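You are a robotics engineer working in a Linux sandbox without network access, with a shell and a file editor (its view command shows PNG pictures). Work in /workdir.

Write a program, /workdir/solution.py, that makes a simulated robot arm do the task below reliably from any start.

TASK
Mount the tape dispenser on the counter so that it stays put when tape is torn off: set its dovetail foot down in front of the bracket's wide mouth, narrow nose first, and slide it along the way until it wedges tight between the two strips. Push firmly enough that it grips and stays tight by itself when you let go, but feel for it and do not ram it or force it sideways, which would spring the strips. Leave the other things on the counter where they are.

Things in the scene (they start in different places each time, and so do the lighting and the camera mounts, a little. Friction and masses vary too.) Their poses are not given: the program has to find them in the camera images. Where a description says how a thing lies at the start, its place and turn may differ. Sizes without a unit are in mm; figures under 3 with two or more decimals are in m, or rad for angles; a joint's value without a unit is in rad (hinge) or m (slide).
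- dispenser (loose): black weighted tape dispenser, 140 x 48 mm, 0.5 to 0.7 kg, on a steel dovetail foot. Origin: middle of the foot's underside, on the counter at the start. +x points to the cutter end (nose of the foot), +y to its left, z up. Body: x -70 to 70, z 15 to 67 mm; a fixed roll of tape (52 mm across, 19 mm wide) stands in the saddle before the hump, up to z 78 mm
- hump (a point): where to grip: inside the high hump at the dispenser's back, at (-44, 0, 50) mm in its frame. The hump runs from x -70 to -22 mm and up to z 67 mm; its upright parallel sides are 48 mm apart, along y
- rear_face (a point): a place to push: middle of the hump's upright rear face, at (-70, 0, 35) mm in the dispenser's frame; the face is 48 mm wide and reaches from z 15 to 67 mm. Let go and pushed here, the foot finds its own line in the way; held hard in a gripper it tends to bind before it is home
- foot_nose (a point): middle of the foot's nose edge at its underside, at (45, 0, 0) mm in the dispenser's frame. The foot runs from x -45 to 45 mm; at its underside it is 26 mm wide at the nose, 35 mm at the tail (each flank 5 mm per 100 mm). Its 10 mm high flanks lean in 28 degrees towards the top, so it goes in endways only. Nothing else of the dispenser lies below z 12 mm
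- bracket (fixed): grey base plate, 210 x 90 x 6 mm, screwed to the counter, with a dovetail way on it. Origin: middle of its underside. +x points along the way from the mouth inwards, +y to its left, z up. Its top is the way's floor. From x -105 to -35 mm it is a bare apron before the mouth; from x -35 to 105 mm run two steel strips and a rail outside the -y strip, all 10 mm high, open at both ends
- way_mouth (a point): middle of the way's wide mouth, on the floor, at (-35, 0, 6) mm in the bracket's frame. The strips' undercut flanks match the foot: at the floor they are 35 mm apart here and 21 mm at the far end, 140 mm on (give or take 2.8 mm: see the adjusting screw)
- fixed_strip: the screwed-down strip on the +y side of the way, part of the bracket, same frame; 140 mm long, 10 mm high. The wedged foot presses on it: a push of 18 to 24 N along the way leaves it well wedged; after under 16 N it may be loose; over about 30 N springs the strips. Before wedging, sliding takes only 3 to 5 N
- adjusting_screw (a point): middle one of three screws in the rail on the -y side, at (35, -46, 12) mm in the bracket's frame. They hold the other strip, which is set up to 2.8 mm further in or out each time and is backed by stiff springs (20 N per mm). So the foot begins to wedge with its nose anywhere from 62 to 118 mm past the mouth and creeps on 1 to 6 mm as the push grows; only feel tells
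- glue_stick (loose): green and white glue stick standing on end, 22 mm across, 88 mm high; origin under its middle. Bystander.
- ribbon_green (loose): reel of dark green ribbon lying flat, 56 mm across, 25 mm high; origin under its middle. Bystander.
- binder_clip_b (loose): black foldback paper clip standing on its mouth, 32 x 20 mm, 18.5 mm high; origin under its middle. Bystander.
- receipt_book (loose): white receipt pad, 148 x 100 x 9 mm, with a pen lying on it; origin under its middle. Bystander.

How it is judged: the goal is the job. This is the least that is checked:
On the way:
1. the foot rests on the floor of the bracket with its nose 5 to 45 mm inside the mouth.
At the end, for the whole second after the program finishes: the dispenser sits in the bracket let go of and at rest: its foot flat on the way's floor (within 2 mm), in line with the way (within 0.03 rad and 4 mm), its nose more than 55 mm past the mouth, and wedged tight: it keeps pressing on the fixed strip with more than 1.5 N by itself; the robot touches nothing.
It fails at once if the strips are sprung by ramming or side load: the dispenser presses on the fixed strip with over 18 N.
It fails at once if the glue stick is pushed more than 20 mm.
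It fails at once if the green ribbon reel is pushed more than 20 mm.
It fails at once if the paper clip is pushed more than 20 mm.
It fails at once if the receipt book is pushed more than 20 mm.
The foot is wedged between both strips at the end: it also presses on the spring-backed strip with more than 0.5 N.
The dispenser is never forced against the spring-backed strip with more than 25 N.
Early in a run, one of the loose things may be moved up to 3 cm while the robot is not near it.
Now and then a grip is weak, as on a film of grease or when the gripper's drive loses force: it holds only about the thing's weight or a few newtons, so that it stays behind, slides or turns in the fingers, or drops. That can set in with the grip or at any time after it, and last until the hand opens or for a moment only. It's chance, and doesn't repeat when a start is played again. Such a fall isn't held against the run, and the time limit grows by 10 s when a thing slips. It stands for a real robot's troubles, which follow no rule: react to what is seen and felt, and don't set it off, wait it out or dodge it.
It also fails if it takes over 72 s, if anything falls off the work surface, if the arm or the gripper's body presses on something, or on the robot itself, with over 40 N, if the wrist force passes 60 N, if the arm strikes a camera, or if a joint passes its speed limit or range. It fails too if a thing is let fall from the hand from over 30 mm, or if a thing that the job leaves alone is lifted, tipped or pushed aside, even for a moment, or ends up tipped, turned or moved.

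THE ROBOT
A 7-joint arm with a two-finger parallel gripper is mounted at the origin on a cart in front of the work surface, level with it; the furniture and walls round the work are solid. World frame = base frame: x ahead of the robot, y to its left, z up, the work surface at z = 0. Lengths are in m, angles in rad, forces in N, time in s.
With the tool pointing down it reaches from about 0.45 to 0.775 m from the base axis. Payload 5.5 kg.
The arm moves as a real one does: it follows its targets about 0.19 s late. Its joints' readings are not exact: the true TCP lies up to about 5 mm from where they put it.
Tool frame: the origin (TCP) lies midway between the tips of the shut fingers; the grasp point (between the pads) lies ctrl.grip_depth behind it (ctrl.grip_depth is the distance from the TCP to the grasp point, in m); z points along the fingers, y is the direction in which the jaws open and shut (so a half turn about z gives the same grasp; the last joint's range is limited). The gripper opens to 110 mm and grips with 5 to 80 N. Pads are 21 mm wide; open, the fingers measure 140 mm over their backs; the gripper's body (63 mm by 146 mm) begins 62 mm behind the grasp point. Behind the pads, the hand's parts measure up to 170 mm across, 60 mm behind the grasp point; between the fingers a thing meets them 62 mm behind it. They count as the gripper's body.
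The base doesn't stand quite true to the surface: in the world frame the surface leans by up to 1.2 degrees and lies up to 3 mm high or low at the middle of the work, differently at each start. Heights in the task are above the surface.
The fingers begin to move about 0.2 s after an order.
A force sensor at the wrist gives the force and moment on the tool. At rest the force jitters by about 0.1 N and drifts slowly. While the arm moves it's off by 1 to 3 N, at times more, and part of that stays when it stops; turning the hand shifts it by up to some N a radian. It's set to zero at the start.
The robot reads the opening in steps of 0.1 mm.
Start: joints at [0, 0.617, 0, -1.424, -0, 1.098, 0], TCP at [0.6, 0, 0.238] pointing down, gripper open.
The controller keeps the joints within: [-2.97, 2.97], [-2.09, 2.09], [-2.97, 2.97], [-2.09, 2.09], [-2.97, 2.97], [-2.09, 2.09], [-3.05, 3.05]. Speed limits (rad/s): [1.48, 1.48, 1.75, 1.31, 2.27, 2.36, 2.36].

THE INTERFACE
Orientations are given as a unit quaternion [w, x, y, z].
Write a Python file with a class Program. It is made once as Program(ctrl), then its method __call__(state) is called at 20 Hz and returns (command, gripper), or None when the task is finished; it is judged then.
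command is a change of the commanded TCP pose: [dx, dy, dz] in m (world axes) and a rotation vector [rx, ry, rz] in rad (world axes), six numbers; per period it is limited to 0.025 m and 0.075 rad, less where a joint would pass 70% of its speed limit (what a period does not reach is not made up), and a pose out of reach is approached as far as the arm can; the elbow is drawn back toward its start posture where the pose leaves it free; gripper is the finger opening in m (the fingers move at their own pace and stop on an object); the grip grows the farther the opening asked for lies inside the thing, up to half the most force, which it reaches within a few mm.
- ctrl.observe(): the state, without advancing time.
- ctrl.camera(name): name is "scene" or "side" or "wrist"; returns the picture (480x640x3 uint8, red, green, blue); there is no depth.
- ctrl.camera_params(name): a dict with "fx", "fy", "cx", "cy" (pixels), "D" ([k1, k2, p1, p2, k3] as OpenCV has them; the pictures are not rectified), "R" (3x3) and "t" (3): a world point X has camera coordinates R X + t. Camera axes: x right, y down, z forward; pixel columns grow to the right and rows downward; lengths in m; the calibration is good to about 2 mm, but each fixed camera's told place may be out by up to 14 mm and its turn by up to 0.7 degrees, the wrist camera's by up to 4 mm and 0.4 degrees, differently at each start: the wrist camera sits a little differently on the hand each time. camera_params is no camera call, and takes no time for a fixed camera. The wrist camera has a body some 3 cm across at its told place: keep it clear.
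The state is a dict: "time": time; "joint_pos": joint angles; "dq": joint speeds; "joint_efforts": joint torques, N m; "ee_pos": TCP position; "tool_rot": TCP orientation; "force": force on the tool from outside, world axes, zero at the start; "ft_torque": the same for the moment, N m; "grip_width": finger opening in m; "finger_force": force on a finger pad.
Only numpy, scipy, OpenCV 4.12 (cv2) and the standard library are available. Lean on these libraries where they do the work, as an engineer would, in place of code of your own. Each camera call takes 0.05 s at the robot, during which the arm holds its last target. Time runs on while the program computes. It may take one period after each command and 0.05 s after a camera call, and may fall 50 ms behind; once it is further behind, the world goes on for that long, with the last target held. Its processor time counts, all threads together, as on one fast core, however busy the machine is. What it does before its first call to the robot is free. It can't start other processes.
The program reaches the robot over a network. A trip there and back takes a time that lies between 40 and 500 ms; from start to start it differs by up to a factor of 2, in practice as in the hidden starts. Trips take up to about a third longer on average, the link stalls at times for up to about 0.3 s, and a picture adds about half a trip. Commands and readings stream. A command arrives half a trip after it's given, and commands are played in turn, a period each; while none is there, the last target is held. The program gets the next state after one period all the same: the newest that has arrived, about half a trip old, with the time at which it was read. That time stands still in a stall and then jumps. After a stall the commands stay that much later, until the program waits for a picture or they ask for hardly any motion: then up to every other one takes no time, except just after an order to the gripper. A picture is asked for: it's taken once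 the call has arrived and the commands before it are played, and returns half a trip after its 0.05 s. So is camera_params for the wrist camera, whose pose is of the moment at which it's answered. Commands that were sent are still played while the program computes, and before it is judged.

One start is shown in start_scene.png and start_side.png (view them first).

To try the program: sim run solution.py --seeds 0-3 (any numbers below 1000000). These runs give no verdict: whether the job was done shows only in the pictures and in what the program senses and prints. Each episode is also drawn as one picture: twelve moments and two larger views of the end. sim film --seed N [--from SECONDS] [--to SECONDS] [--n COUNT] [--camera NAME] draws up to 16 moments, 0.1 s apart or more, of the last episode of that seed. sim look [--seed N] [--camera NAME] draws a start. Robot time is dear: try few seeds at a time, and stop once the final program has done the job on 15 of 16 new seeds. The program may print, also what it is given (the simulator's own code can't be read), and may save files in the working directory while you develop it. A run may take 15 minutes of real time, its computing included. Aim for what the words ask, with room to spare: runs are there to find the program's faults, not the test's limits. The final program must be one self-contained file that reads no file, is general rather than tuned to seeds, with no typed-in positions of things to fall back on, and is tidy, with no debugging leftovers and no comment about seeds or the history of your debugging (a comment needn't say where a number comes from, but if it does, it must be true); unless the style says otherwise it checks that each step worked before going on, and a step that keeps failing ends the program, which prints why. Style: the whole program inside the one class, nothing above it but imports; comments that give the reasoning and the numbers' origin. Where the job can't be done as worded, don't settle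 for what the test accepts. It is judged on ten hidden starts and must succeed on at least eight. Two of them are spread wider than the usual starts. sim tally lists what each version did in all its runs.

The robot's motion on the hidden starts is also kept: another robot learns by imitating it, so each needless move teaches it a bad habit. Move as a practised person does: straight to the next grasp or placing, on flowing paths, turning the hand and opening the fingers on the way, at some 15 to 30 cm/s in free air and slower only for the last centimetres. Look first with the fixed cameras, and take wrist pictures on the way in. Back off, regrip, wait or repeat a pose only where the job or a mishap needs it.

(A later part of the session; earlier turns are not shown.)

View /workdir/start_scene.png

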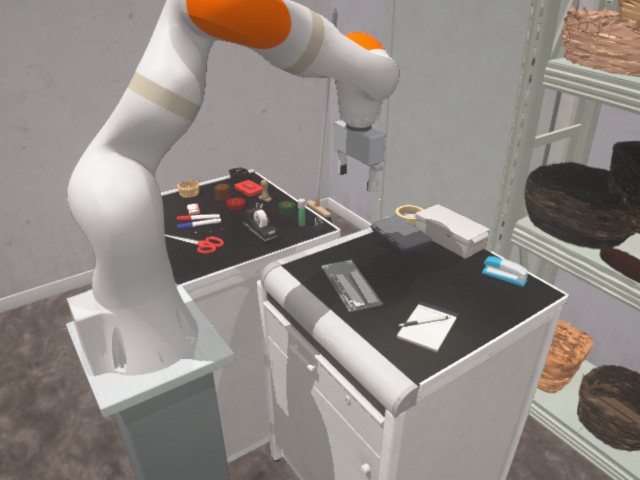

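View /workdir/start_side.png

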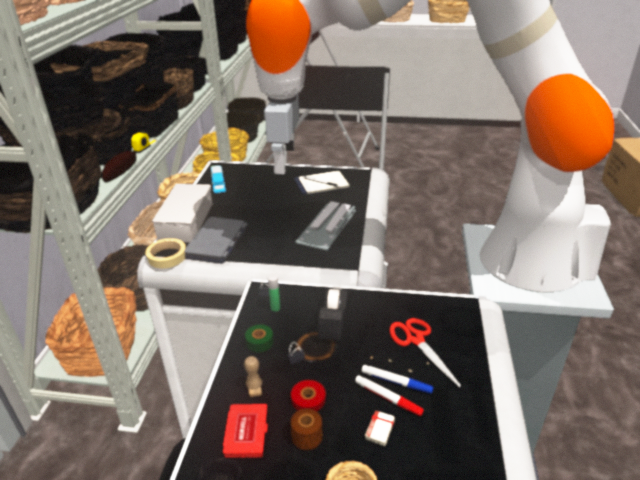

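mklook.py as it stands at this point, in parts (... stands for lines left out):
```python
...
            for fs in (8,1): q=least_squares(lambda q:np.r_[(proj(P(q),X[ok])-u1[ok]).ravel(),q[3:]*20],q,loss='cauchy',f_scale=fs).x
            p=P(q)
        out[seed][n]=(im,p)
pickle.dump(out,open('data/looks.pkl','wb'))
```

```bash
cd /workdir; cat > solution.py <<'E'
from collections import deque
from types import SimpleNamespace

import cv2
import numpy as np
from scipy.interpolate import BSpline
from scipy.optimize import least_squares
from scipy.spatial import KDTree
from scipy.spatial.transform import Rotation


class Program:
    """Mounts the tape dispenser: grips its hump, sets it on the bracket's apron, starts
    its nose into the way, lets go, and wedges it with the shut fingertips by feel.

    A thing's pose is [x, y, z, heading]; the hand's target adds a forward tilt. The
    hand heads where its camera is, so the camera rides over the dispenser's nose and
    sees the held dispenser and the bracket in one picture: its mounting error cancels.

    Readings come some 0.4 s after their command, too late to stop a stiff contact.
    So every move by feel keeps the target within a short lead of the measured
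    position, which bounds the force at lead x stiffness however slow the link is.
    """

    class Failure(Exception):
        """A step kept failing; the text says why."""

    PERIOD = 0.05
    ATTEMPTS = 4
    SPEED = 0.28                # m/s in free air
    TURN_SPEED = 1.15           # rad/s; keeps the last joint under the controller's 70 %
    ACCELERATION = 0.7          # m/s^2
    GENTLE = 0.06               # m/s for the last or first centimetres

    OPEN = 0.070                # 11 mm each side of the 48 mm hump, slim among the clutter
    CLAMP = 0.030               # far enough inside the hump for the full grip
    GRASP = (-0.040, 0, 0.047)  # in the hump, forward for less leverage, pads all on its sides
    LOOKOUT = (-0.015, 0, 0.135)    # TCP from where the camera sees the whole dispenser
    CARRY_HEIGHT = 0.033        # clears the 25 mm reel, yet a dropped dispenser has little way to fall

    NOSE, REAR = 0.045, -0.070  # along the dispenser, from the task
    MOUTH, FLOOR = -0.035, 0.006    # on the bracket, from the task
    SET_DOWN_DEPTH = -0.008     # nose before the mouth; the weight is then well over the plate
    RELEASE_DEPTH = 0.030       # the tightest way still leaves 3.2 mm of play here
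    WAY_LINE = 0.0012           # near the tightest way's middle, 1.4 mm towards the fixed strip
    PUSH_HEIGHT = 0.027         # low on the rear face, so that the push hardly tips the foot
    PUSH_TILT = 0.15            # fingertips lead, so that only they touch
    FINGER_REACH = 0.009        # from the TCP to where a fingertip touches, measured
    PUSH_FORCE = 20.0           # the lag adds 1 to 2 N: the middle of the 18 to 24 N asked for

    FLOOR_STIFFNESS = 14e3      # N/m of target, held dispenser on the plate, measured
    ARM_STIFFNESS = 10.5e3      # N/m, the arm alone along the way, measured
    WEDGE_STIFFNESS = 6.5e3     # N/m, that arm in series with the shortest creep (17 N in 1 mm)

    def __init__(self, ctrl):
        cv2.setNumThreads(1)
        self.ctrl = ctrl
        self.make_shapes()
        self.grasp_tcp = np.array(self.GRASP) - [0, 0, ctrl.grip_depth]
        self.opening = self.OPEN
        self.state = self.target = None
        self.fresh = True
        self.wrenches = deque(maxlen=8)
        self.script = self.run()

    def __call__(self, state):
        self.take_in(state)
        try:
            return next(self.script, None)
        except self.Failure as failure:
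            print(f"Stopped: {failure}")
            return None

    # ------------------------------------------------------------------- the job

    def run(self):
        self.target = self.measured()
        guess = self.survey()
        home = None
        for _ in range(self.ATTEMPTS):
            pose = yield from self.find_dispenser(guess)
            if self.started(pose):
                break
            home = pose if home is None else home
            # After a fall it may lean on an edge, which its round roll does not show.
            level = np.linalg.norm(pose[:3] - home[:3]) < 0.02 or self.on_floor(pose, -0.018)
            trouble, guess = yield from self.bring_to_way(pose, level)
            if trouble is None:
                pose = guess
                break
            print(f"Trying again: {trouble}.")
        else:
            raise self.Failure(f"the foot is not in the way after {self.ATTEMPTS} tries: {trouble}")
        yield from self.wedge(pose)

    def survey(self):
        """From the start pose: the bracket, the tall clutter and roughly the dispenser."""
        params = self.ctrl.camera_params("wrist")
        R, tool = np.array(params["R"]), self.tool()
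        self.hand_eye = params, R @ tool, (-R.T @ params["t"] - self.state["ee_pos"]) @ tool
        for _ in range(self.ATTEMPTS):
            self.fixed_views = [self.look_fixed(name) for name in ("scene", "side")]
            self.bracket = self.locate_bracket(self.fixed_views, self.look_wrist())
            guesses = [] if self.bracket is None else self.spot_dispenser(self.fixed_views)
            if guesses:
                return guesses[0]
        raise self.Failure("cannot see the " + ("bracket" if self.bracket is None else "dispenser"))

    def find_dispenser(self, guess):
        """Go over the guess and measure there; failing that, ask the fixed cameras anew."""
        guesses = [guess]
        for k in range(3):
            if k == 1:
                views = [self.look_fixed(name) for name in ("scene", "side")]
                for view, first in zip(views, self.fixed_views):
                    view.origin = first.origin
                guesses += self.spot_dispenser(views)
            if k == len(guesses):
                break
            lookout = self.hand_at(guesses[k], self.LOOKOUT)
            rise = lookout[2] - self.target[2]
            # From down beside the dispenser, the fingers must clear it before going sideways.
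            clear = [self.raised(self.target, share * rise) for share in (0.4, 0.8)] if rise > 0.03 else []
            yield from self.move(clear + [lookout])
            yield from self.arrive()
            pose = self.locate_dispenser(self.look_wrist(), guesses[k])
            if pose is not None:
                return pose
        raise self.Failure("cannot find the dispenser standing upright")

    def bring_to_way(self, pose, level):
        """From over the dispenser to letting go of it with its nose in the way. Returns
        what went wrong (or None) and where the dispenser should now be."""
        grasp = self.hand_at(pose, self.grasp_tcp)
        # The curve is on the grasp's vertical 52 mm up, where the tips are still above the roll.
        yield from self.move([self.raised(grasp, 0.065), self.raised(grasp, 0.040), grasp], gentle_end=0.012)
        yield from self.hold(2)
        empty = self.wrench(4)
        if not (yield from self.grip()):
            yield from self.release()
            return "no firm grip on the hump", pose

        left_at = yield from self.carry(pose, empty)
        if left_at is not None:
            return "the dispenser slipped on the way", left_at

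        view = self.look_wrist()
        held = self.locate_in_hand(view)
        shift = None if held is None else self.to_local(self.under_hand(), held[:3])
        if held is None or np.hypot(shift[0], shift[2]) > 0.005:
            yield from self.put_down(self.bracket[2] + self.FLOOR, empty)
            return "the dispenser shifted in the fingers", self.under_hand()
        if not self.refine_bracket(view, held):
            yield from self.put_down(self.bracket[2] + self.FLOOR, empty)
            return "the bracket does not show beside the dispenser", self.under_hand()

        tcp = self.to_local(held, self.state["ee_pos"])
        seat = self.hand_at(self.in_line(self.SET_DOWN_DEPTH), tcp)
        # The roll and the hand each tell the held heading to some 0.4 degrees: take their mean.
        seat[3] += self.wrap(self.target[3] - held[3]) / 2
        hanging = self.wrench(2)
        if not (yield from self.set_down(seat, hanging)):
            yield from self.release()
            return "the foot did not meet the apron", self.under_hand()
        if not level:
            yield from self.release()
            if not (yield from self.grip()):
                yield from self.release()
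                return "no firm grip after letting it settle flat", self.under_hand()
        if not (yield from self.slide_in(tcp, hanging)):
            yield from self.move([np.r_[seat[:2], self.target[2:]]], speed=self.GENTLE, guarded=False)
            yield from self.arrive()
            yield from self.release()
            return "the foot caught in the mouth", self.under_hand()

        yield from self.release()
        pose = self.locate_in_hand(self.look_wrist())
        if pose is None or not self.started(pose):
            return "the dispenser did not follow into the way", self.under_hand()
        return None, pose

    def grip(self):
        self.opening = self.CLAMP
        return (yield from self.wait_for(self.gripping, 1.2))

    def gripping(self):
        """The pads are the hump's 48 mm apart and press with at least half their 40 N."""
        return abs(self.state["grip_width"] - 0.048) < 0.003 and self.state["finger_force"] > 20

    def release(self):
        """Returns once the fingers' 0.2 s delay has passed in the stream of commands."""
        self.opening = self.OPEN
        yield from self.hold(6)

    def carry(self, pose, empty):
        """Lift and carry to over the apron. Returns None, or after a slip, with the hand
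        open, where the dispenser was left."""
        start = self.target.copy()
        goal = self.raised(self.hand_at(self.in_line(self.SET_DOWN_DEPTH), self.grasp_tcp),
                           self.CARRY_HEIGHT - self.FLOOR)
        top = self.raised(start, self.CARRY_HEIGHT)
        bend = self.bend_round_clutter(top, goal)
        path = self.route([self.raised(start, 0.7 * self.CARRY_HEIGHT), top, top + 0.1 * (bend - top), bend, goal],
                          gentle_start=0.024)
        for reached, target in enumerate(path):
            load = self.wrench(3) - empty
            aloft = self.state["ee_pos"][2] - start[2] > 0.008
            turn = abs(self.measured()[3] - start[3])
            # Its 5 to 7 N hang 37 mm ahead of the pads: 0.2 N m, unless its nose stayed down.
            # Turning the hand shifts the sensor, by some 7 N a radian.
            nose_down = turn < 0.05 and load[3:] @ self.turned(start[3])[:, 1] < 0.03
            if (not self.gripping() or (aloft and (load[2] > -2 or nose_down))
                    or np.hypot(*load[:2]) > 9 + 8 * turn):
                break
            yield self.command(target)
        else:
            yield from self.arrive()
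            return None

        if self.state["grip_width"] < 0.044:
            dropped_at = self.under_hand()
            yield from self.release()
            return np.r_[dropped_at[:2], pose[2], dropped_at[3]]
        # Still between the pads: put it down at the nearest flat place along the path.
        flat = np.nonzero([k == len(path) - 1 or np.linalg.norm(at[:2] - start[:2]) < 0.005 or self.over_mat(at)
                           for k, at in enumerate(path)])[0]
        spot = path[flat[abs(flat - reached).argmin()]]
        yield from self.move([spot], speed=0.12, guarded=False)
        yield from self.arrive()
        yield from self.put_down(min(pose[2], self.bracket[2]), empty)
        return self.under_hand()

    def bend_round_clutter(self, start, goal):
        """Middle control point of the carry: on the straight line, unless that would bring
        the load within 35 mm of something tall, or nearer than it already stands."""
        middle = (start + goal) / 2
        tall = self.tall_things(self.fixed_views)
        if not len(tall):
            return middle
        tree = KDTree(tall)
        across = np.r_[start[1] - goal[1], goal[0] - start[0], 0, 0, 0]
        u = np.linspace(0, 1, 25)[:, None]
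        costs = {}
        for bow in np.linspace(-0.5, 0.5, 21):
            path = start + u * (goal - start) + 2 * u * (1 - u) * bow * across
            ahead = np.c_[np.cos(path[:, 3]), np.sin(path[:, 3])]
            # Three discs cover the fingers' backs and the dispenser.
            room = np.min([tree.query(path[:, :2] + x * ahead)[0] - radius
                           for x, radius in ((0, 0.040), (0.045, 0.030), (0.088, 0.033))], axis=0)
            costs[bow] = np.maximum(min(0.035, room[0]) - room, 0).max() + 0.01 * abs(bow)
        return middle + min(costs, key=costs.get) * across

    def put_down(self, ground, empty):
        """Lower a dispenser that hangs askew until it bears firmly, and let go. Its nose
        lands first and gives way, so a light touch is not yet the end."""
        lowest = ground + self.grasp_tcp[2] - 0.008
        for _ in self.periods(10):
            bearing = self.wrench()[2] - empty[2]
            if bearing > 12 or self.state["grip_width"] < 0.044 or self.target[2] < lowest:
                break
            limit = self.state["ee_pos"][2] - (32 - bearing) / self.FLOOR_STIFFNESS
            yield self.command(self.raised(self.target, max(limit - self.target[2], -0.001)))
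        yield self.command(self.raised(self.target, self.state["ee_pos"][2] - self.target[2]))
        yield from self.release()

    def set_down(self, seat, hanging):
        """The picture gives the height to about 2 mm; the rest is done by feel."""
        yield from self.move([self.raised(seat, 0.012), self.raised(seat, 0.003)], speed=self.GENTLE, guarded=False)
        for _ in self.periods(6):
            if self.wrench()[2] - hanging[2] > 2.5 and self.state["ee_pos"][2] < seat[2] + 0.005:
                return True
            limit = self.state["ee_pos"][2] - 15 / self.FLOOR_STIFFNESS
            yield self.command(self.raised(self.target, np.clip(limit - self.target[2], -0.0003, 0)))
        return False

    def slide_in(self, tcp, hanging):
        """Slide the held foot into the mouth, resting on the floor and giving way sideways."""
        axes = self.turned(self.bracket[3])
        at_mouth = self.MOUTH - self.NOSE + tcp[0]
        goal = at_mouth + self.RELEASE_DEPTH
        for _ in self.periods(10):
            force = (self.wrench() - hanging)[:3] @ axes
            here = self.to_local(self.bracket, self.state["ee_pos"])
            aim = self.to_local(self.bracket, self.target[:3])
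            if -force[0] > 10 + 0.5 * max(force[2], 0) or abs(force[1]) > 10:
                yield self.command(np.r_[self.state["ee_pos"], self.target[3:]])
                return here[0] > at_mouth + 0.010       # once inside, it finds its line when let go
            if here[0] > goal - 0.005:
                return True
            # Until the nose is surely inside it could butt on a strip's end: 3.5 mm is under 40 N.
            lead = 0.0035 if here[0] < at_mouth + 0.004 else 0.010
            forward = np.clip(min((here[0] + lead - aim[0]) / 2, goal - aim[0]), 0, 0.03 * self.PERIOD)
            sideways = 2e-5 * (force[1] - np.clip(force[1], -2, 2))
            resting = here[2] + (force[2] - 4) / self.FLOOR_STIFFNESS       # 4 N of its weight on the floor
            yield self.command(self.target + np.r_[axes @ [forward, sideways, 0.3 * (resting - aim[2])], 0, 0])
        return False

    def wedge(self, pose):
        """Go behind the dispenser, shut the fingers, push it tight, draw back and check."""
        for _ in range(2):
            behind = self.hand_at(self.in_line(self.depth(pose), 0),
                                  [self.REAR - self.FINGER_REACH - 0.012, 0, self.PUSH_HEIGHT], self.PUSH_TILT)
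            yield from self.move([behind], speed=0.15, guarded=False)
            yield from self.arrive(0.010)
            self.opening = 0.0
            if not (yield from self.wait_for(lambda: self.state["grip_width"] < 0.004, 1.5)):
                yield from self.release()
                raise self.Failure("the fingers do not shut behind the dispenser")
            force, depth = yield from self.push()

            back = self.target - np.r_[0.012 * self.turned(self.bracket[3])[:, 0], 0, 0]
            yield from self.move([back, self.raised(back, 0.065)], gentle_start=0.006, guarded=False)
            yield from self.arrive()
            view = self.look_wrist()
            fit = self.fit_dispenser(view, self.in_line(depth, 0), [0.005, 0.005, 0.002, 0.02], (16, 8, 4, 3))
            seen = fit.share > 0.5 and self.refine_bracket(view, fit.pose)
            pose = fit.pose if seen else self.in_line(depth, 0)
            # No way wedges short of 62 mm, so a stop before that is a jam.
            if force > 18 and self.on_floor(pose, 0.058):
                print(f"Wedged with {force:.1f} N, the nose {1000 * self.depth(pose):.0f} mm past the mouth"
                      + ("." if seen else " (by feel; the last picture was unclear)."))
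                return
        raise self.Failure(f"not seated: {force:.1f} N with the nose {1000 * depth:.0f} mm past the mouth")

    def push(self):
        """Push along the way up to the wedging force. Returns that force and the nose's depth."""
        axes = self.turned(self.bracket[3])
        zero = self.wrench(5)
        to_depth = self.FINGER_REACH - self.REAR + self.NOSE - self.MOUTH
        for _ in self.periods(30):
            force = (self.wrench() - zero)[:3] @ axes
            thrust = max(-force[0], 0)
            depth = self.to_local(self.bracket, self.state["ee_pos"])[0] + to_depth
            aim = self.to_local(self.bracket, self.target[:3])[0] + to_depth
            if thrust > self.PUSH_FORCE or depth > 0.135:       # the loosest way is tight by 124 mm
                break
            # Lead by what would give 23 N in the stiffest wedge; freely where none can be yet.
            limit = depth + thrust / self.ARM_STIFFNESS + (23 - thrust) / self.WEDGE_STIFFNESS
            if thrust < 7:
                limit = max(limit, min(depth + 0.010, 0.058))
            # A creep of 0.8 mm/s finishes the push where the arm is softer than assumed.
            forward = np.clip((limit - aim) / 2, 0.0008 * self.PERIOD * self.fresh, 0.03 * self.PERIOD)
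            sideways = 2e-5 * (force[1] - np.clip(force[1], -1, 1)) * self.fresh
            yield self.command(self.target + np.r_[axes @ [forward, sideways, 0], 0, 0])
        for _ in self.periods(0.4):     # the commands under way still add to it
            yield self.command(self.target)
            thrust = max(thrust, (zero - self.wrench(2))[:3] @ axes[:, 0])
        return thrust, depth

    # -------------------------------------------------------- sensing and moving

    def take_in(self, state):
        self.fresh = self.state is None or state["time"] > self.state["time"]
        if self.fresh:
            self.state = state
            self.wrenches.append(np.r_[state["force"], state["ft_torque"]])

    def wrench(self, count=1):
        return np.mean(list(self.wrenches)[-count:], axis=0)

    def tool(self):
        return Rotation.from_quat(self.state["tool_rot"], scalar_first=True).as_matrix()

    def measured(self):
        """The hand's pose in the form of a target."""
        tool = self.tool()
        return np.r_[self.state["ee_pos"], np.arctan2(-tool[1, 0], -tool[0, 0]), np.arcsin(-tool[2, 0])]

    def command(self, target):
        new, old = (Rotation.from_euler("ZY", [t[3], np.pi - t[4]]) for t in (target, self.target))
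        change = np.r_[target[:3] - self.target[:3], (new * old.inv()).as_rotvec()]
        self.target = np.array(target)
        return change, self.opening

    def periods(self, seconds):
        """Loop for so long by the robot's clock, which stands still while the link stalls."""
        end = self.state["time"] + seconds
        while self.state["time"] < end:
            yield

    def hold(self, count):
        for _ in range(count):
            yield self.command(self.target)

    def wait_for(self, condition, seconds):
        for _ in self.periods(seconds):
            if condition():
                break
            yield self.command(self.target)
        return condition()

    def arrive(self, within=0.003):
        """Let the arm catch up; a picture asked for then finds it within half a millimetre."""
        if not (yield from self.wait_for(lambda: self.distance(self.measured() - self.target) < within, 1.5)):
            self.target = self.measured()       # the controller dropped part of the move

    def distance(self, change):
        """Length of a change of target; a turn counts as the way covered in the same time."""
        return np.maximum(np.linalg.norm(change[..., :3], axis=-1),
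                          np.linalg.norm(change[..., 3:], axis=-1) * self.SPEED / self.TURN_SPEED)

    def route(self, points, speed=SPEED, gentle_start=0.0, gentle_end=0.0):
        """One target per period along a curve that rounds the corners at the given points."""
        points = np.array([self.target, *points])
        degree = min(2, len(points) - 1)
        knots = np.r_[[0] * degree, np.linspace(0, 1, len(points) - degree + 1), [1] * degree]
        curve = BSpline(knots, points, degree)(np.linspace(0, 1, 400))
        steps = self.distance(np.diff(curve, axis=0)) + 1e-9
        along = np.r_[0, np.cumsum(steps)]
        speeds = np.full(len(curve), speed)
        for way, gentle in ((along, gentle_start), (along[-1] - along, gentle_end)):
            squared = np.minimum(2 * self.ACCELERATION * way,
                                 self.GENTLE ** 2 + 2 * self.ACCELERATION * np.maximum(way - gentle, 0))
            speeds = np.minimum(speeds, np.sqrt(squared))
        times = np.r_[0, np.cumsum(2 * steps / (speeds[1:] + speeds[:-1]))]
        ticks = np.linspace(0, times[-1], int(times[-1] / self.PERIOD) + 2)[1:]
        return np.column_stack([np.interp(ticks, times, column) for column in curve.T])

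    def move(self, points, guarded=True, **pace):
        """Follow a route. A guarded one should touch nothing, and ends the job if it does."""
        free = self.wrench()[2]
        for target in self.route(points, **pace):
            if guarded and self.wrench()[2] - free > 15:
                self.target, sent = self.measured(), self.target
                yield np.r_[self.target[:3] - sent[:3], 0, 0, 0], self.opening
                raise self.Failure("the hand came down on something")
            yield self.command(target)

    # ------------------------------------------------------------------ geometry

    def make_shapes(self):
        """Corners of convex solids. Sizes are the task's; the roll's x, the cutter and the
        body's side profile, which it does not give, were measured in wrist pictures."""
        def prism(profile_mm, half_width_mm):
            return np.array([(x, side * half_width_mm, z) for x, z in profile_mm for side in (-1, 1)]) / 1000

        turn = np.linspace(0, 2 * np.pi, 36, endpoint=False)
        self.roll = prism(np.c_[4 + 26 * np.cos(turn), 52 + 26 * np.sin(turn)], 9.5)
        self.roll_centre = self.roll.mean(0)
        self.cutter = prism([(69.7, 31.6), (72, 31.6), (72, 38.6), (69.7, 38.6)], 10.1)
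        self.hump = prism([(-70, 15), (-70, 55), (-57, 67), (-30, 67), (-22, 55), (-22, 15)], 24)
        self.body = prism([(-70, 15), (-70, 33), (68, 33), (68, 15)], 24)
        self.plate = prism([(-105, 0), (-105, 6), (105, 6), (105, 0)], 45)

    @staticmethod
    def wrap(angle):
        return (angle + np.pi) % (2 * np.pi) - np.pi

    @staticmethod
    def turned(heading):
        c, s = np.cos(heading), np.sin(heading)
        return np.array([[c, -s, 0], [s, c, 0], [0, 0, 1]])

    @staticmethod
    def raised(target, height):
        return target + [0, 0, height, 0, 0]

    def to_world(self, pose, points):
        return np.asarray(points) @ self.turned(pose[3]).T + pose[:3]

    def to_local(self, pose, points):
        return (np.asarray(points) - pose[:3]) @ self.turned(pose[3])

    def hand_at(self, pose, point, tilt=0.0):
        return np.r_[self.to_world(pose, point), self.wrap(pose[3]), tilt]

    def under_hand(self):
        """Pose of a dispenser that sits in the fingers as it was meant to."""
        hand = self.measured()
        return np.r_[self.to_world(hand, -self.grasp_tcp), hand[3]]

    def in_line(self, depth, side=WAY_LINE):
        """Pose of the dispenser on the bracket's floor with its nose so far past the mouth."""
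        return np.r_[self.to_world(self.bracket, [self.MOUTH + depth - self.NOSE, side, self.FLOOR]), self.bracket[3]]

    def depth(self, pose):
        return self.to_local(self.bracket, pose[:3])[0] + self.NOSE - self.MOUTH

    def on_floor(self, pose, depth):
        """In line on the bracket's floor (not up on the 10 mm strips), at least so deep."""
        _, side, height = self.to_local(self.bracket, pose[:3])
        return (depth < self.depth(pose) < 0.14 and abs(side) < 0.007 and abs(height - self.FLOOR) < 0.006
                and abs(self.wrap(pose[3] - self.bracket[3])) < 0.08)

    def started(self, pose):
        return self.on_floor(pose, 0.008)

    # ------------------------------------------------------------------- cameras

    @staticmethod
    def make_view(image, params, R, origin):
        K = np.array([[params["fx"], 0, params["cx"]], [0, params["fy"], params["cy"]], [0, 0, 1]])
        return SimpleNamespace(image=image, K=K, D=np.asarray(params["D"], float), R=R, origin=origin,
                               grey=cv2.cvtColor(image, cv2.COLOR_RGB2GRAY).astype(np.float32))

    def look_fixed(self, name):
        params = self.ctrl.camera_params(name)
        R = np.array(params["R"])
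        return self.make_view(self.ctrl.camera(name), params, R, -R.T @ params["t"])

    def look_wrist(self):
        """The camera's pose comes from the hand's, which saves a trip over the network."""
        image = self.ctrl.camera("wrist")
        self.take_in(self.ctrl.observe())
        params, R, origin = self.hand_eye
        tcp, tool = self.state["ee_pos"], self.tool()
        view = self.make_view(image, params, R @ tool.T, tcp + tool @ origin)
        # The gripper's body and the fingers, some 5 mm larger than they are.
        finger = self.state["grip_width"] / 2 + np.array([-0.005, 0.020])
        boxes = [((-0.036, 0.036), (-0.09, 0.09), (-0.070, -0.075))]
        boxes += [((-0.015, 0.015), side * finger, (0.002, -0.075)) for side in (-1, 1)]
        self.blank(view, [np.stack(np.meshgrid(*box), -1).reshape(-1, 3) @ tool.T + tcp for box in boxes])
        return view

    def blank(self, view, solids):
        """Mark what these solids hide as unseen."""
        for corners in solids:
            cv2.fillConvexPoly(view.grey, cv2.convexHull(self.project(view, corners).astype(np.int32)), np.nan)

E
python3 - <<'E'
v=open('vis.py').read(); s=open('solution.py').read()
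v=v[v.index('    @staticmethod\n    def project'):]
def cut(v,a,b,new=''):
    i=v.index(a); j=v.index(b,i); return v[:i]+new+v[j:]
v=cut(v,'    def blank_hand','    def outline')
v=v.replace("Returns the parameters and the share of edge points that agree.","Returns the pose, and the count and share of edge points that agree.")
v=cut(v,'    def spot_dispenser','    def fit_dispenser','''    @staticmethod
    def closest_points(views, a, b):
        """Where rays a of the first view and b of the second pass nearest each other."""
        base, cos = views[1].origin - views[0].origin, (a * b).sum(-1)
        return (views[0].origin + a * ((a @ base - cos * (b @ base)) / (1 - cos ** 2))[..., None],
                views[1].origin + b * ((cos * (a @ base) - b @ base) / (1 - cos ** 2))[..., None])

    def spot_dispenser(self, views):
        """Rough poses from the two fixed cameras, best first: white spots whose rays meet
        within reach at the roll's height, ranked by how well the sketch fits there."""
        tones, rays, alone = [self.tones(view) for view in views], [], []
        for view, tone in zip(views, tones):
            # The roll spans some 10 x 20 px; paper and counter edges are larger patches.
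            white = tone[..., 0]
            blob = cv2.GaussianBlur(white, (0, 0), 3) - cv2.GaussianBlur(white, (0, 0), 5)
            rows, cols = np.nonzero((blob == cv2.dilate(blob, np.ones((7, 7)))) & (blob > 0.05))
            rays.append(self.rays(view, np.c_[cols, rows]))
            _, labels, stats, _ = cv2.connectedComponentsWithStats((white > 0.5).view(np.uint8))
            small = (stats[:, 2:4].max(1) < 40) & (stats[:, cv2.CC_STAT_AREA] > 50)
            alone.append(small[labels[rows, cols]])
        ends = self.closest_points(views, rays[0][:, None], rays[1][None])
        middle = np.mean(ends, axis=0)
        # The roll's bright rim shows at about z 69 mm.
        miss = np.hypot(np.linalg.norm(ends[0] - ends[1], axis=-1), middle[..., 2] - 0.069)
        radius = np.hypot(middle[..., 0], middle[..., 1])
        in_reach = (radius > 0.40) & (radius < 0.80) & (middle[..., 0] > 0)
        headings, found = np.radians(np.arange(-180, 180, 15)), []
        for i, j in np.argwhere((miss < 0.028) & in_reach & (alone[0][:, None] | alone[1])):
            scores, pixels = zip(*(self.match_dispenser(view, tone, end[i, j], headings, 0.012)
                                   for view, tone, end in zip(views, tones, ends)))
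            best = np.argmax(sum(scores))
            a, b = self.closest_points(views, *(self.rays(view, at[best])[0] for view, at in zip(views, pixels)))
            pose = np.r_[(a + b) / 2 - self.turned(headings[best]) @ self.roll_centre, headings[best]]
            doubt = 10 * np.hypot(pose[2], np.linalg.norm(a - b) / 2) + 0.15 * (not (alone[0][i] and alone[1][j]))
            found.append((sum(scores)[best] - doubt, pose * [1, 1, 0, 1]))
        poses = []
        for _, pose in sorted(found, key=lambda item: -item[0]):
            if all(np.linalg.norm(pose[:2] - other[:2]) > 0.05 for other in poses):
                poses.append(pose)
        return poses

''')
v=cut(v,'        self.dbg = scores.max(), fits','\n\n',"        # The roll alone is two thirds of the points; the cutter may be lost against white.\n        return fit.pose if fit.share > 0.55 and fit.count > 35 else None")
v=cut(v,'    def locate_bracket','        return pose if share > 0.5 else None','''    def locate_bracket(self, fixed_views, wrist_view):
        """Pose of the bracket from the three pictures of the start, or None. Also shifts
        each fixed view so that it has the plate where the wrist camera has it."""
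        grid = self.work_grid(0.008)
        headings = np.radians(np.arange(-180, 0, 10))
        # At their slant the fixed cameras may be 40 mm out: they pick the place, the wrist camera the cell.
        scores = np.array(self.plate_scores(wrist_view, grid, headings))
        fixed_scores = [self.plate_scores(view, grid, headings) for view in fixed_views]
        for maps in fixed_scores:
            scores += [cv2.dilate(score, np.ones((17, 17))) for score in maps]
        k, row, col = np.unravel_index(scores.argmax(), scores.shape)
        ends = [np.r_[grid[row, col, :2], 0, heading] for heading in headings[k] + np.array([0, np.pi])]
        guess = max(ends, key=lambda pose: sum(self.ribbing(view, pose) for view in [wrist_view]))
        fit = self.fit_bracket(wrist_view, guess, [0.03, 0.03, 0.004, 0.3], (20, 12, 6, 3))
        if fit.share < 0.7:
            return None
        near = np.linalg.norm(grid - grid[row, col], axis=-1) < 0.06
        for view, maps in zip(fixed_views, fixed_scores):
            weights = np.maximum(maps[k][near] - maps[k][near].max() + 0.1, 0)
            view.origin[:2] += fit.pose[:2] - np.average(grid[near], 0, weights)[:2]
        return fit.pose

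    def refine_bracket(self, view, dispenser):
        """Measure the bracket anew from what shows of it round the dispenser."""
        self.blank(view, [self.to_world(dispenser, solid * [1, 1.1, 1]) for solid in (self.body, self.hump)])
        fit = self.fit_bracket(view, self.bracket, [0.005, 0.005, 0.004, 0.01], (20, 10, 5, 3))
        seen = fit.share > 0.6 and fit.count > 50
        if seen:
            self.bracket = fit.pose
        return seen

    # ------------------------------------------------------ the rest of the counter

    @staticmethod
    def work_grid(z):
        """Points 5 mm apart at height z over all that the arm reaches ahead of it."""
        return np.stack(np.meshgrid(np.arange(0.2, 0.92, 0.005), np.arange(-0.7, 0.7, 0.005), [z]), -1)[:, :, 0]

    def tall_things(self, views):
        """Places where both fixed cameras see the same colour 45 mm up, as on the glue stick."""
        grid = self.work_grid(0.045)
        labs = [cv2.cvtColor(self.sample(view.image, self.project(view, grid), 0), cv2.COLOR_RGB2Lab) - 128.0
                for view in views]
        tall = np.zeros(grid.shape[:2], bool)
        for hue in np.radians(np.arange(0, 360, 30)):
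            masks = [(np.hypot(lab[..., 1], lab[..., 2]) > 13)
                     & (abs(self.wrap(np.arctan2(lab[..., 2], lab[..., 1]) - hue)) < 0.4) for lab in labs]
            tall |= np.all([cv2.dilate(mask.view(np.uint8), np.ones((3, 3))) for mask in masks], axis=0)
        return grid[tall][:, :2]

    def over_mat(self, hand):
        """Whether the held foot would stand on bare black mat, not on a counter's rounded edge."""
        foot = self.to_world(hand * [1, 1, 0, 1, 0], np.linspace([-0.005, 0, 0], [0.085, 0, 0], 10))
        return all(np.ptp(self.sample(view.grey, self.project(view, foot[None]))) < 35 for view in self.fixed_views)
''').replace('        return pose if share > 0.5 else None\n','')
v=v.replace("sum(self.ribbing(view, pose) for view in [wrist_view])","self.ribbing(wrist_view, pose)")
v=v.replace('''    # -------------------------------------------------------- finding the bracket''','''    def locate_in_hand(self, view):
        """Pose of the dispenser between the fingers, or None if its roll is not about there."""
        fit = self.fit_dispenser(view, self.under_hand(), [0.005, 0.005, 0.005, 0.02], (28, 12, 5, 3))
        return fit.pose if fit.share > 0.6 else None

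    # -------------------------------------------------------- finding the bracket''')
# both models are placed by to_world
v=v.replace("def outline(self, view, solid, place):","def outline(self, view, solid, pose):").replace("self.project(view, place(solid))","self.project(view, self.to_world(pose, solid))").replace("lambda p: self.to_world(q, p)","q")
v=v.replace("edges, place, guess","edges, guess").replace("edges, self.to_world, guess","edges, guess").replace("place(q, points))","self.to_world(q, points))").replace("place(p, points)","self.to_world(p, points)")
v=cut(v,'        place(q, points) puts','        shade =','''        edges(q) gives the model's points to match at pose q and their normals, pointing
        to the dark side. spread says how far the pose is expected to lie from guess,
        reaches how many pixels each round searches. Returns the pose, and the count and
        share of edge points that agree with it."""
''')
open('solution.py','w').write(s+v)
E
cat > devtail.py <<'E'

Base=Program
class Program(Base):
    def __init__(s,c):
        super().__init__(c); s.log=[]; s.d=[]; s.last=None; np.set_printoptions(precision=4,suppress=True,linewidth=200); s.marks=[]
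    def __call__(s,st):
        r=super().__call__(st); g=s.script; names=[]
        while g is not None: names.append(g.gi_code.co_name); g=g.gi_yieldfrom
        names=[n for n in names if n not in('run','hold','wait_for','move','arrive')]; tag=names[-1] if names else 'end'
        if tag!=s.last: s.marks.append('%s@%.1f'%(tag,st['time'])); s.last=tag; s.n=0
        s.n+=1; s.log.append((tag,s.target.copy(),st))
        if r is None:
            import pickle
            k='%d'%(abs(s.d[0][1]['t'][0])*1e6); print(k,*s.marks); pickle.dump((s.d,s.log),open('/workdir/data/r%s.pkl'%k,'wb'))
            P=[(t,x) for g,t,x in s.log if g=='push']
            if P:
                a=s.turned(s.bracket[3]); F=np.array([(x['force']-P[0][1]['force'])@a for t,x in P]); X=np.array([x['ee_pos']@a[:,0] for t,x in P]); m=F[:,0]<-9
                print('push: drift',((st['force']-P[0][1]['force'])@a).round(1),'Kenv %.1f'%(-np.polyfit(X[m],F[m,0],1)[0]/1e3) if m.sum()>2 else '','maxside %.1f'%abs(F[:,1]).max())
            P=[x for g,t,x in s.log if g in('set_down','slide_in')]
            if P:
                F=np.array([(x['force']-P[0]['force'])@s.turned(s.bracket[3]) for x in P]); print('slide F',F.min(0).round(1),F.max(0).round(1))
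            return None
        return s.tamper(tag,r)
    def tamper(s,tag,r): return r
    def make_view(s,im,p,R,o):
        s.d.append((im,dict(p,R=R,t=-R@o),s.state)); return Base.make_view(im,p,R,o)
    def locate_dispenser(s,v,g):
        r=super().locate_dispenser(v,g); print('guess',g,'found',r,'B',s.bracket); return r
    def locate_in_hand(s,v):
        r=super().locate_in_hand(v); u=s.under_hand(); print('in hand',None if r is None else ((s.to_local(u,r[:3])*1e3).round(1),round(float(r[3]-u[3]),3),(s.to_local(s.bracket,r[:3])*1e3).round(1))); return r
    def refine_bracket(s,v,d):
        b=s.bracket; r=super().refine_bracket(v,d); print('refine',r,((s.bracket-b)*1e3).round(1),'D in B',(s.to_local(s.bracket,d[:3])*1e3).round(1),round(d[3]-s.bracket[3],3)); return r
    def set_down(s,seat,h):
        r=yield from super().set_down(seat,h); print('touch at %.1f'%((s.state['ee_pos'][2]-seat[2])*1e3),'hang',h.round(2)); return r
    def bend_round_clutter(s,a,b):
        r=super().bend_round_clutter(a,b); print('bow',(r-(a+b)/2)[:2]); return r
E
cat > tv2.py <<'E'
from util import *; import time
from solution import Program as P
cv2.setNumThreads(1); s=P.__new__(P); s.make_shapes()
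np.set_printoptions(precision=3,suppress=True,linewidth=200)
V=lambda im,p: s.make_view(im,p,p['R'],-p['R'].T@p['t'])
L=pickle.load(open('data/looks.pkl','rb')); T=[]
for k,d in L.items():
    vs=[V(*d[n]) for n in('scene','side')]; w=V(*d['wrist']); w.grey[310:,:160]=np.nan; w.grey[310:,460:]=np.nan; w.grey[440:]=np.nan
    b=s.locate_bracket(vs,w); t=time.process_time(); c=s.spot_dispenser(vs); t1=time.process_time()
    s.bracket=b; s.fixed_views=vs; s.grasp_tcp=np.array([-.04,0,.0345]); A=s.hand_at(c[0],s.grasp_tcp); B=s.hand_at(s.in_line(-.008),s.grasp_tcp); m=s.bend_round_clutter(A,B)
    print(k,b,c[0],round(t1-t,2),round(time.process_time()-t1,3))
    im=gam(top(d['side'][0],dict(d['side'][1],t=-vs[1].R@vs[1].origin),.3,.78,-.1,.5,.002),.6); px=lambda p:(int((p[0]-.3)/.002),int((.5-p[1])/.002))
    for p in s.tall_things(vs): cv2.circle(im,px(p),1,(255,0,255),-1)
    s.target=A
    for p in s.route([m,B]): cv2.circle(im,px(p),2,(0,255,0) if s.over_mat(p) else (0,0,255),-1)
    T.append(im)
save('m.png',np.vstack([np.hstack(T[i:i+8]) for i in range(0,40,8)]))
g=np.zeros((5,5),np.float32); cv2.fillConvexPoly(g,np.array([[0,0],[3,0],[0,3]],np.int32),np.nan); print(g[0])
E
python3 tv2.py
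```

View /workdir/m.png

```text
1 [ 0.546 -0.061 -0.003 -1.261] [ 0.435  0.211  0.    -1.571] 0.62 0.119
2 [ 0.55  -0.075 -0.007 -1.859] [ 0.433  0.255  0.    -2.094] 0.35 0.033
3 [ 0.501 -0.155 -0.012 -1.519] [ 0.425  0.276  0.    -1.309] 0.56 0.033
4 [ 0.614 -0.103 -0.005 -1.865] [ 0.466  0.298  0.    -1.571] 0.71 0.033
5 [ 0.628 -0.137 -0.008 -1.729] [ 0.454  0.275  0.    -1.833] 0.41 0.03
6 [ 0.608 -0.114 -0.    -1.66 ] [ 0.435  0.2    0.    -1.309] 0.46 0.033
7 [ 0.586 -0.067 -0.002 -1.763] [ 0.488  0.324  0.    -1.571] 0.75 0.032
8 [ 0.539 -0.084 -0.006 -1.374] [ 0.446  0.326  0.    -1.833] 0.6 0.03
9 [ 0.642 -0.066 -0.005 -1.38 ] [ 0.402  0.297  0.    -1.833] 0.6 0.032
10 [ 0.615 -0.148 -0.006 -1.82 ] [ 0.501  0.301  0.    -1.571] 0.75 0.029
11 [ 0.542 -0.108 -0.009 -1.906] [ 0.507  0.343  0.    -1.571] 0.57 0.034
12 [ 0.523 -0.111 -0.003 -1.803] [ 0.491  0.311  0.    -1.833] 0.4 0.032
13 [ 0.604 -0.065 -0.003 -1.744] [ 0.453  0.274  0.    -1.571] 0.29 0.031
14 [ 0.54  -0.161 -0.011 -1.325] [ 0.416  0.251  0.    -1.833] 0.44 0.031
15 [ 0.601 -0.101 -0.006 -1.894] [ 0.511  0.33   0.    -1.309] 0.81 0.032
16 [ 0.562 -0.077 -0.001 -1.685] [ 0.433  0.305  0.    -1.571] 0.45 0.031
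17 [ 0.581 -0.15  -0.003 -1.669] [ 0.442  0.196  0.    -1.833] 0.4 0.032
18 [ 0.549 -0.127 -0.    -1.873] [ 0.53   0.215 -0.    -1.309] 0.5 0.03
19 [ 0.574 -0.059 -0.006 -1.888] [ 0.5    0.327  0.    -1.571] 0.45 0.031
20 [ 0.499 -0.139 -0.006 -1.561] [ 0.44   0.299  0.    -1.833] 0.45 0.032
21 [ 0.574 -0.124 -0.001 -1.862] [ 0.458  0.277  0.    -1.309] 0.25 0.033
22 [ 0.561 -0.111 -0.009 -1.464] [ 0.411  0.246  0.    -2.094] 0.59 0.031
23 [ 0.59  -0.062  0.002 -1.848] [ 0.471  0.284  0.    -1.571] 0.25 0.031
24 [ 0.587 -0.124 -0.009 -1.564] [ 0.453  0.334  0.    -1.571] 0.55 0.036
25 [ 0.505 -0.118 -0.002 -1.666] [ 0.432  0.27   0.    -1.309] 0.49 0.032
26 [ 0.559 -0.114 -0.006 -1.434] [ 0.518  0.265  0.    -1.571] 0.44 0.033
27 [ 0.546 -0.101 -0.008 -1.695] [ 0.465  0.284  0.    -1.571] 0.26 0.032
28 [ 0.575 -0.055 -0.004 -1.902] [ 0.416  0.269  0.    -1.571] 0.35 0.034
29 [ 0.544 -0.089 -0.002 -1.74 ] [ 0.398  0.29   0.    -1.309] 0.63 0.032
30 [ 0.489 -0.164 -0.015 -1.511] [ 0.406  0.272  0.    -1.309] 0.41 0.033
31 [ 0.648 -0.194 -0.001 -1.598] [ 0.341  0.519 -0.    -1.833] 0.41 0.03
32 [ 0.524 -0.136 -0.005 -1.704] [ 0.451  0.253  0.    -1.571] 0.75 0.033
33 [ 0.58  -0.122 -0.006 -1.752] [ 0.438  0.285  0.    -2.094] 0.54 0.031
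34 [ 0.552 -0.117 -0.009 -1.468] [ 0.5    0.276  0.    -1.571] 0.53 0.029
35 [ 0.579 -0.103 -0.01  -1.252] [ 0.443  0.274  0.    -1.833] 0.8 0.03
36 [ 0.562 -0.172 -0.006 -1.641] [ 0.42   0.265  0.    -1.571] 0.47 0.031
37 [ 0.575 -0.053 -0.009 -1.436] [ 0.469  0.183  0.    -1.571] 0.64 0.03
38 [ 0.55  -0.081 -0.007 -1.486] [ 0.414  0.314  0.    -1.571] 0.71 0.031
39 [ 0.587 -0.142 -0.005 -1.708] [ 0.489  0.284  0.    -1.571] 1.02 0.032
40 [ 0.597 -0.077 -0.006 -1.881] [ 0.438  0.26   0.    -2.094] 0.32 0.034
[nan nan nan nan  0.]
```

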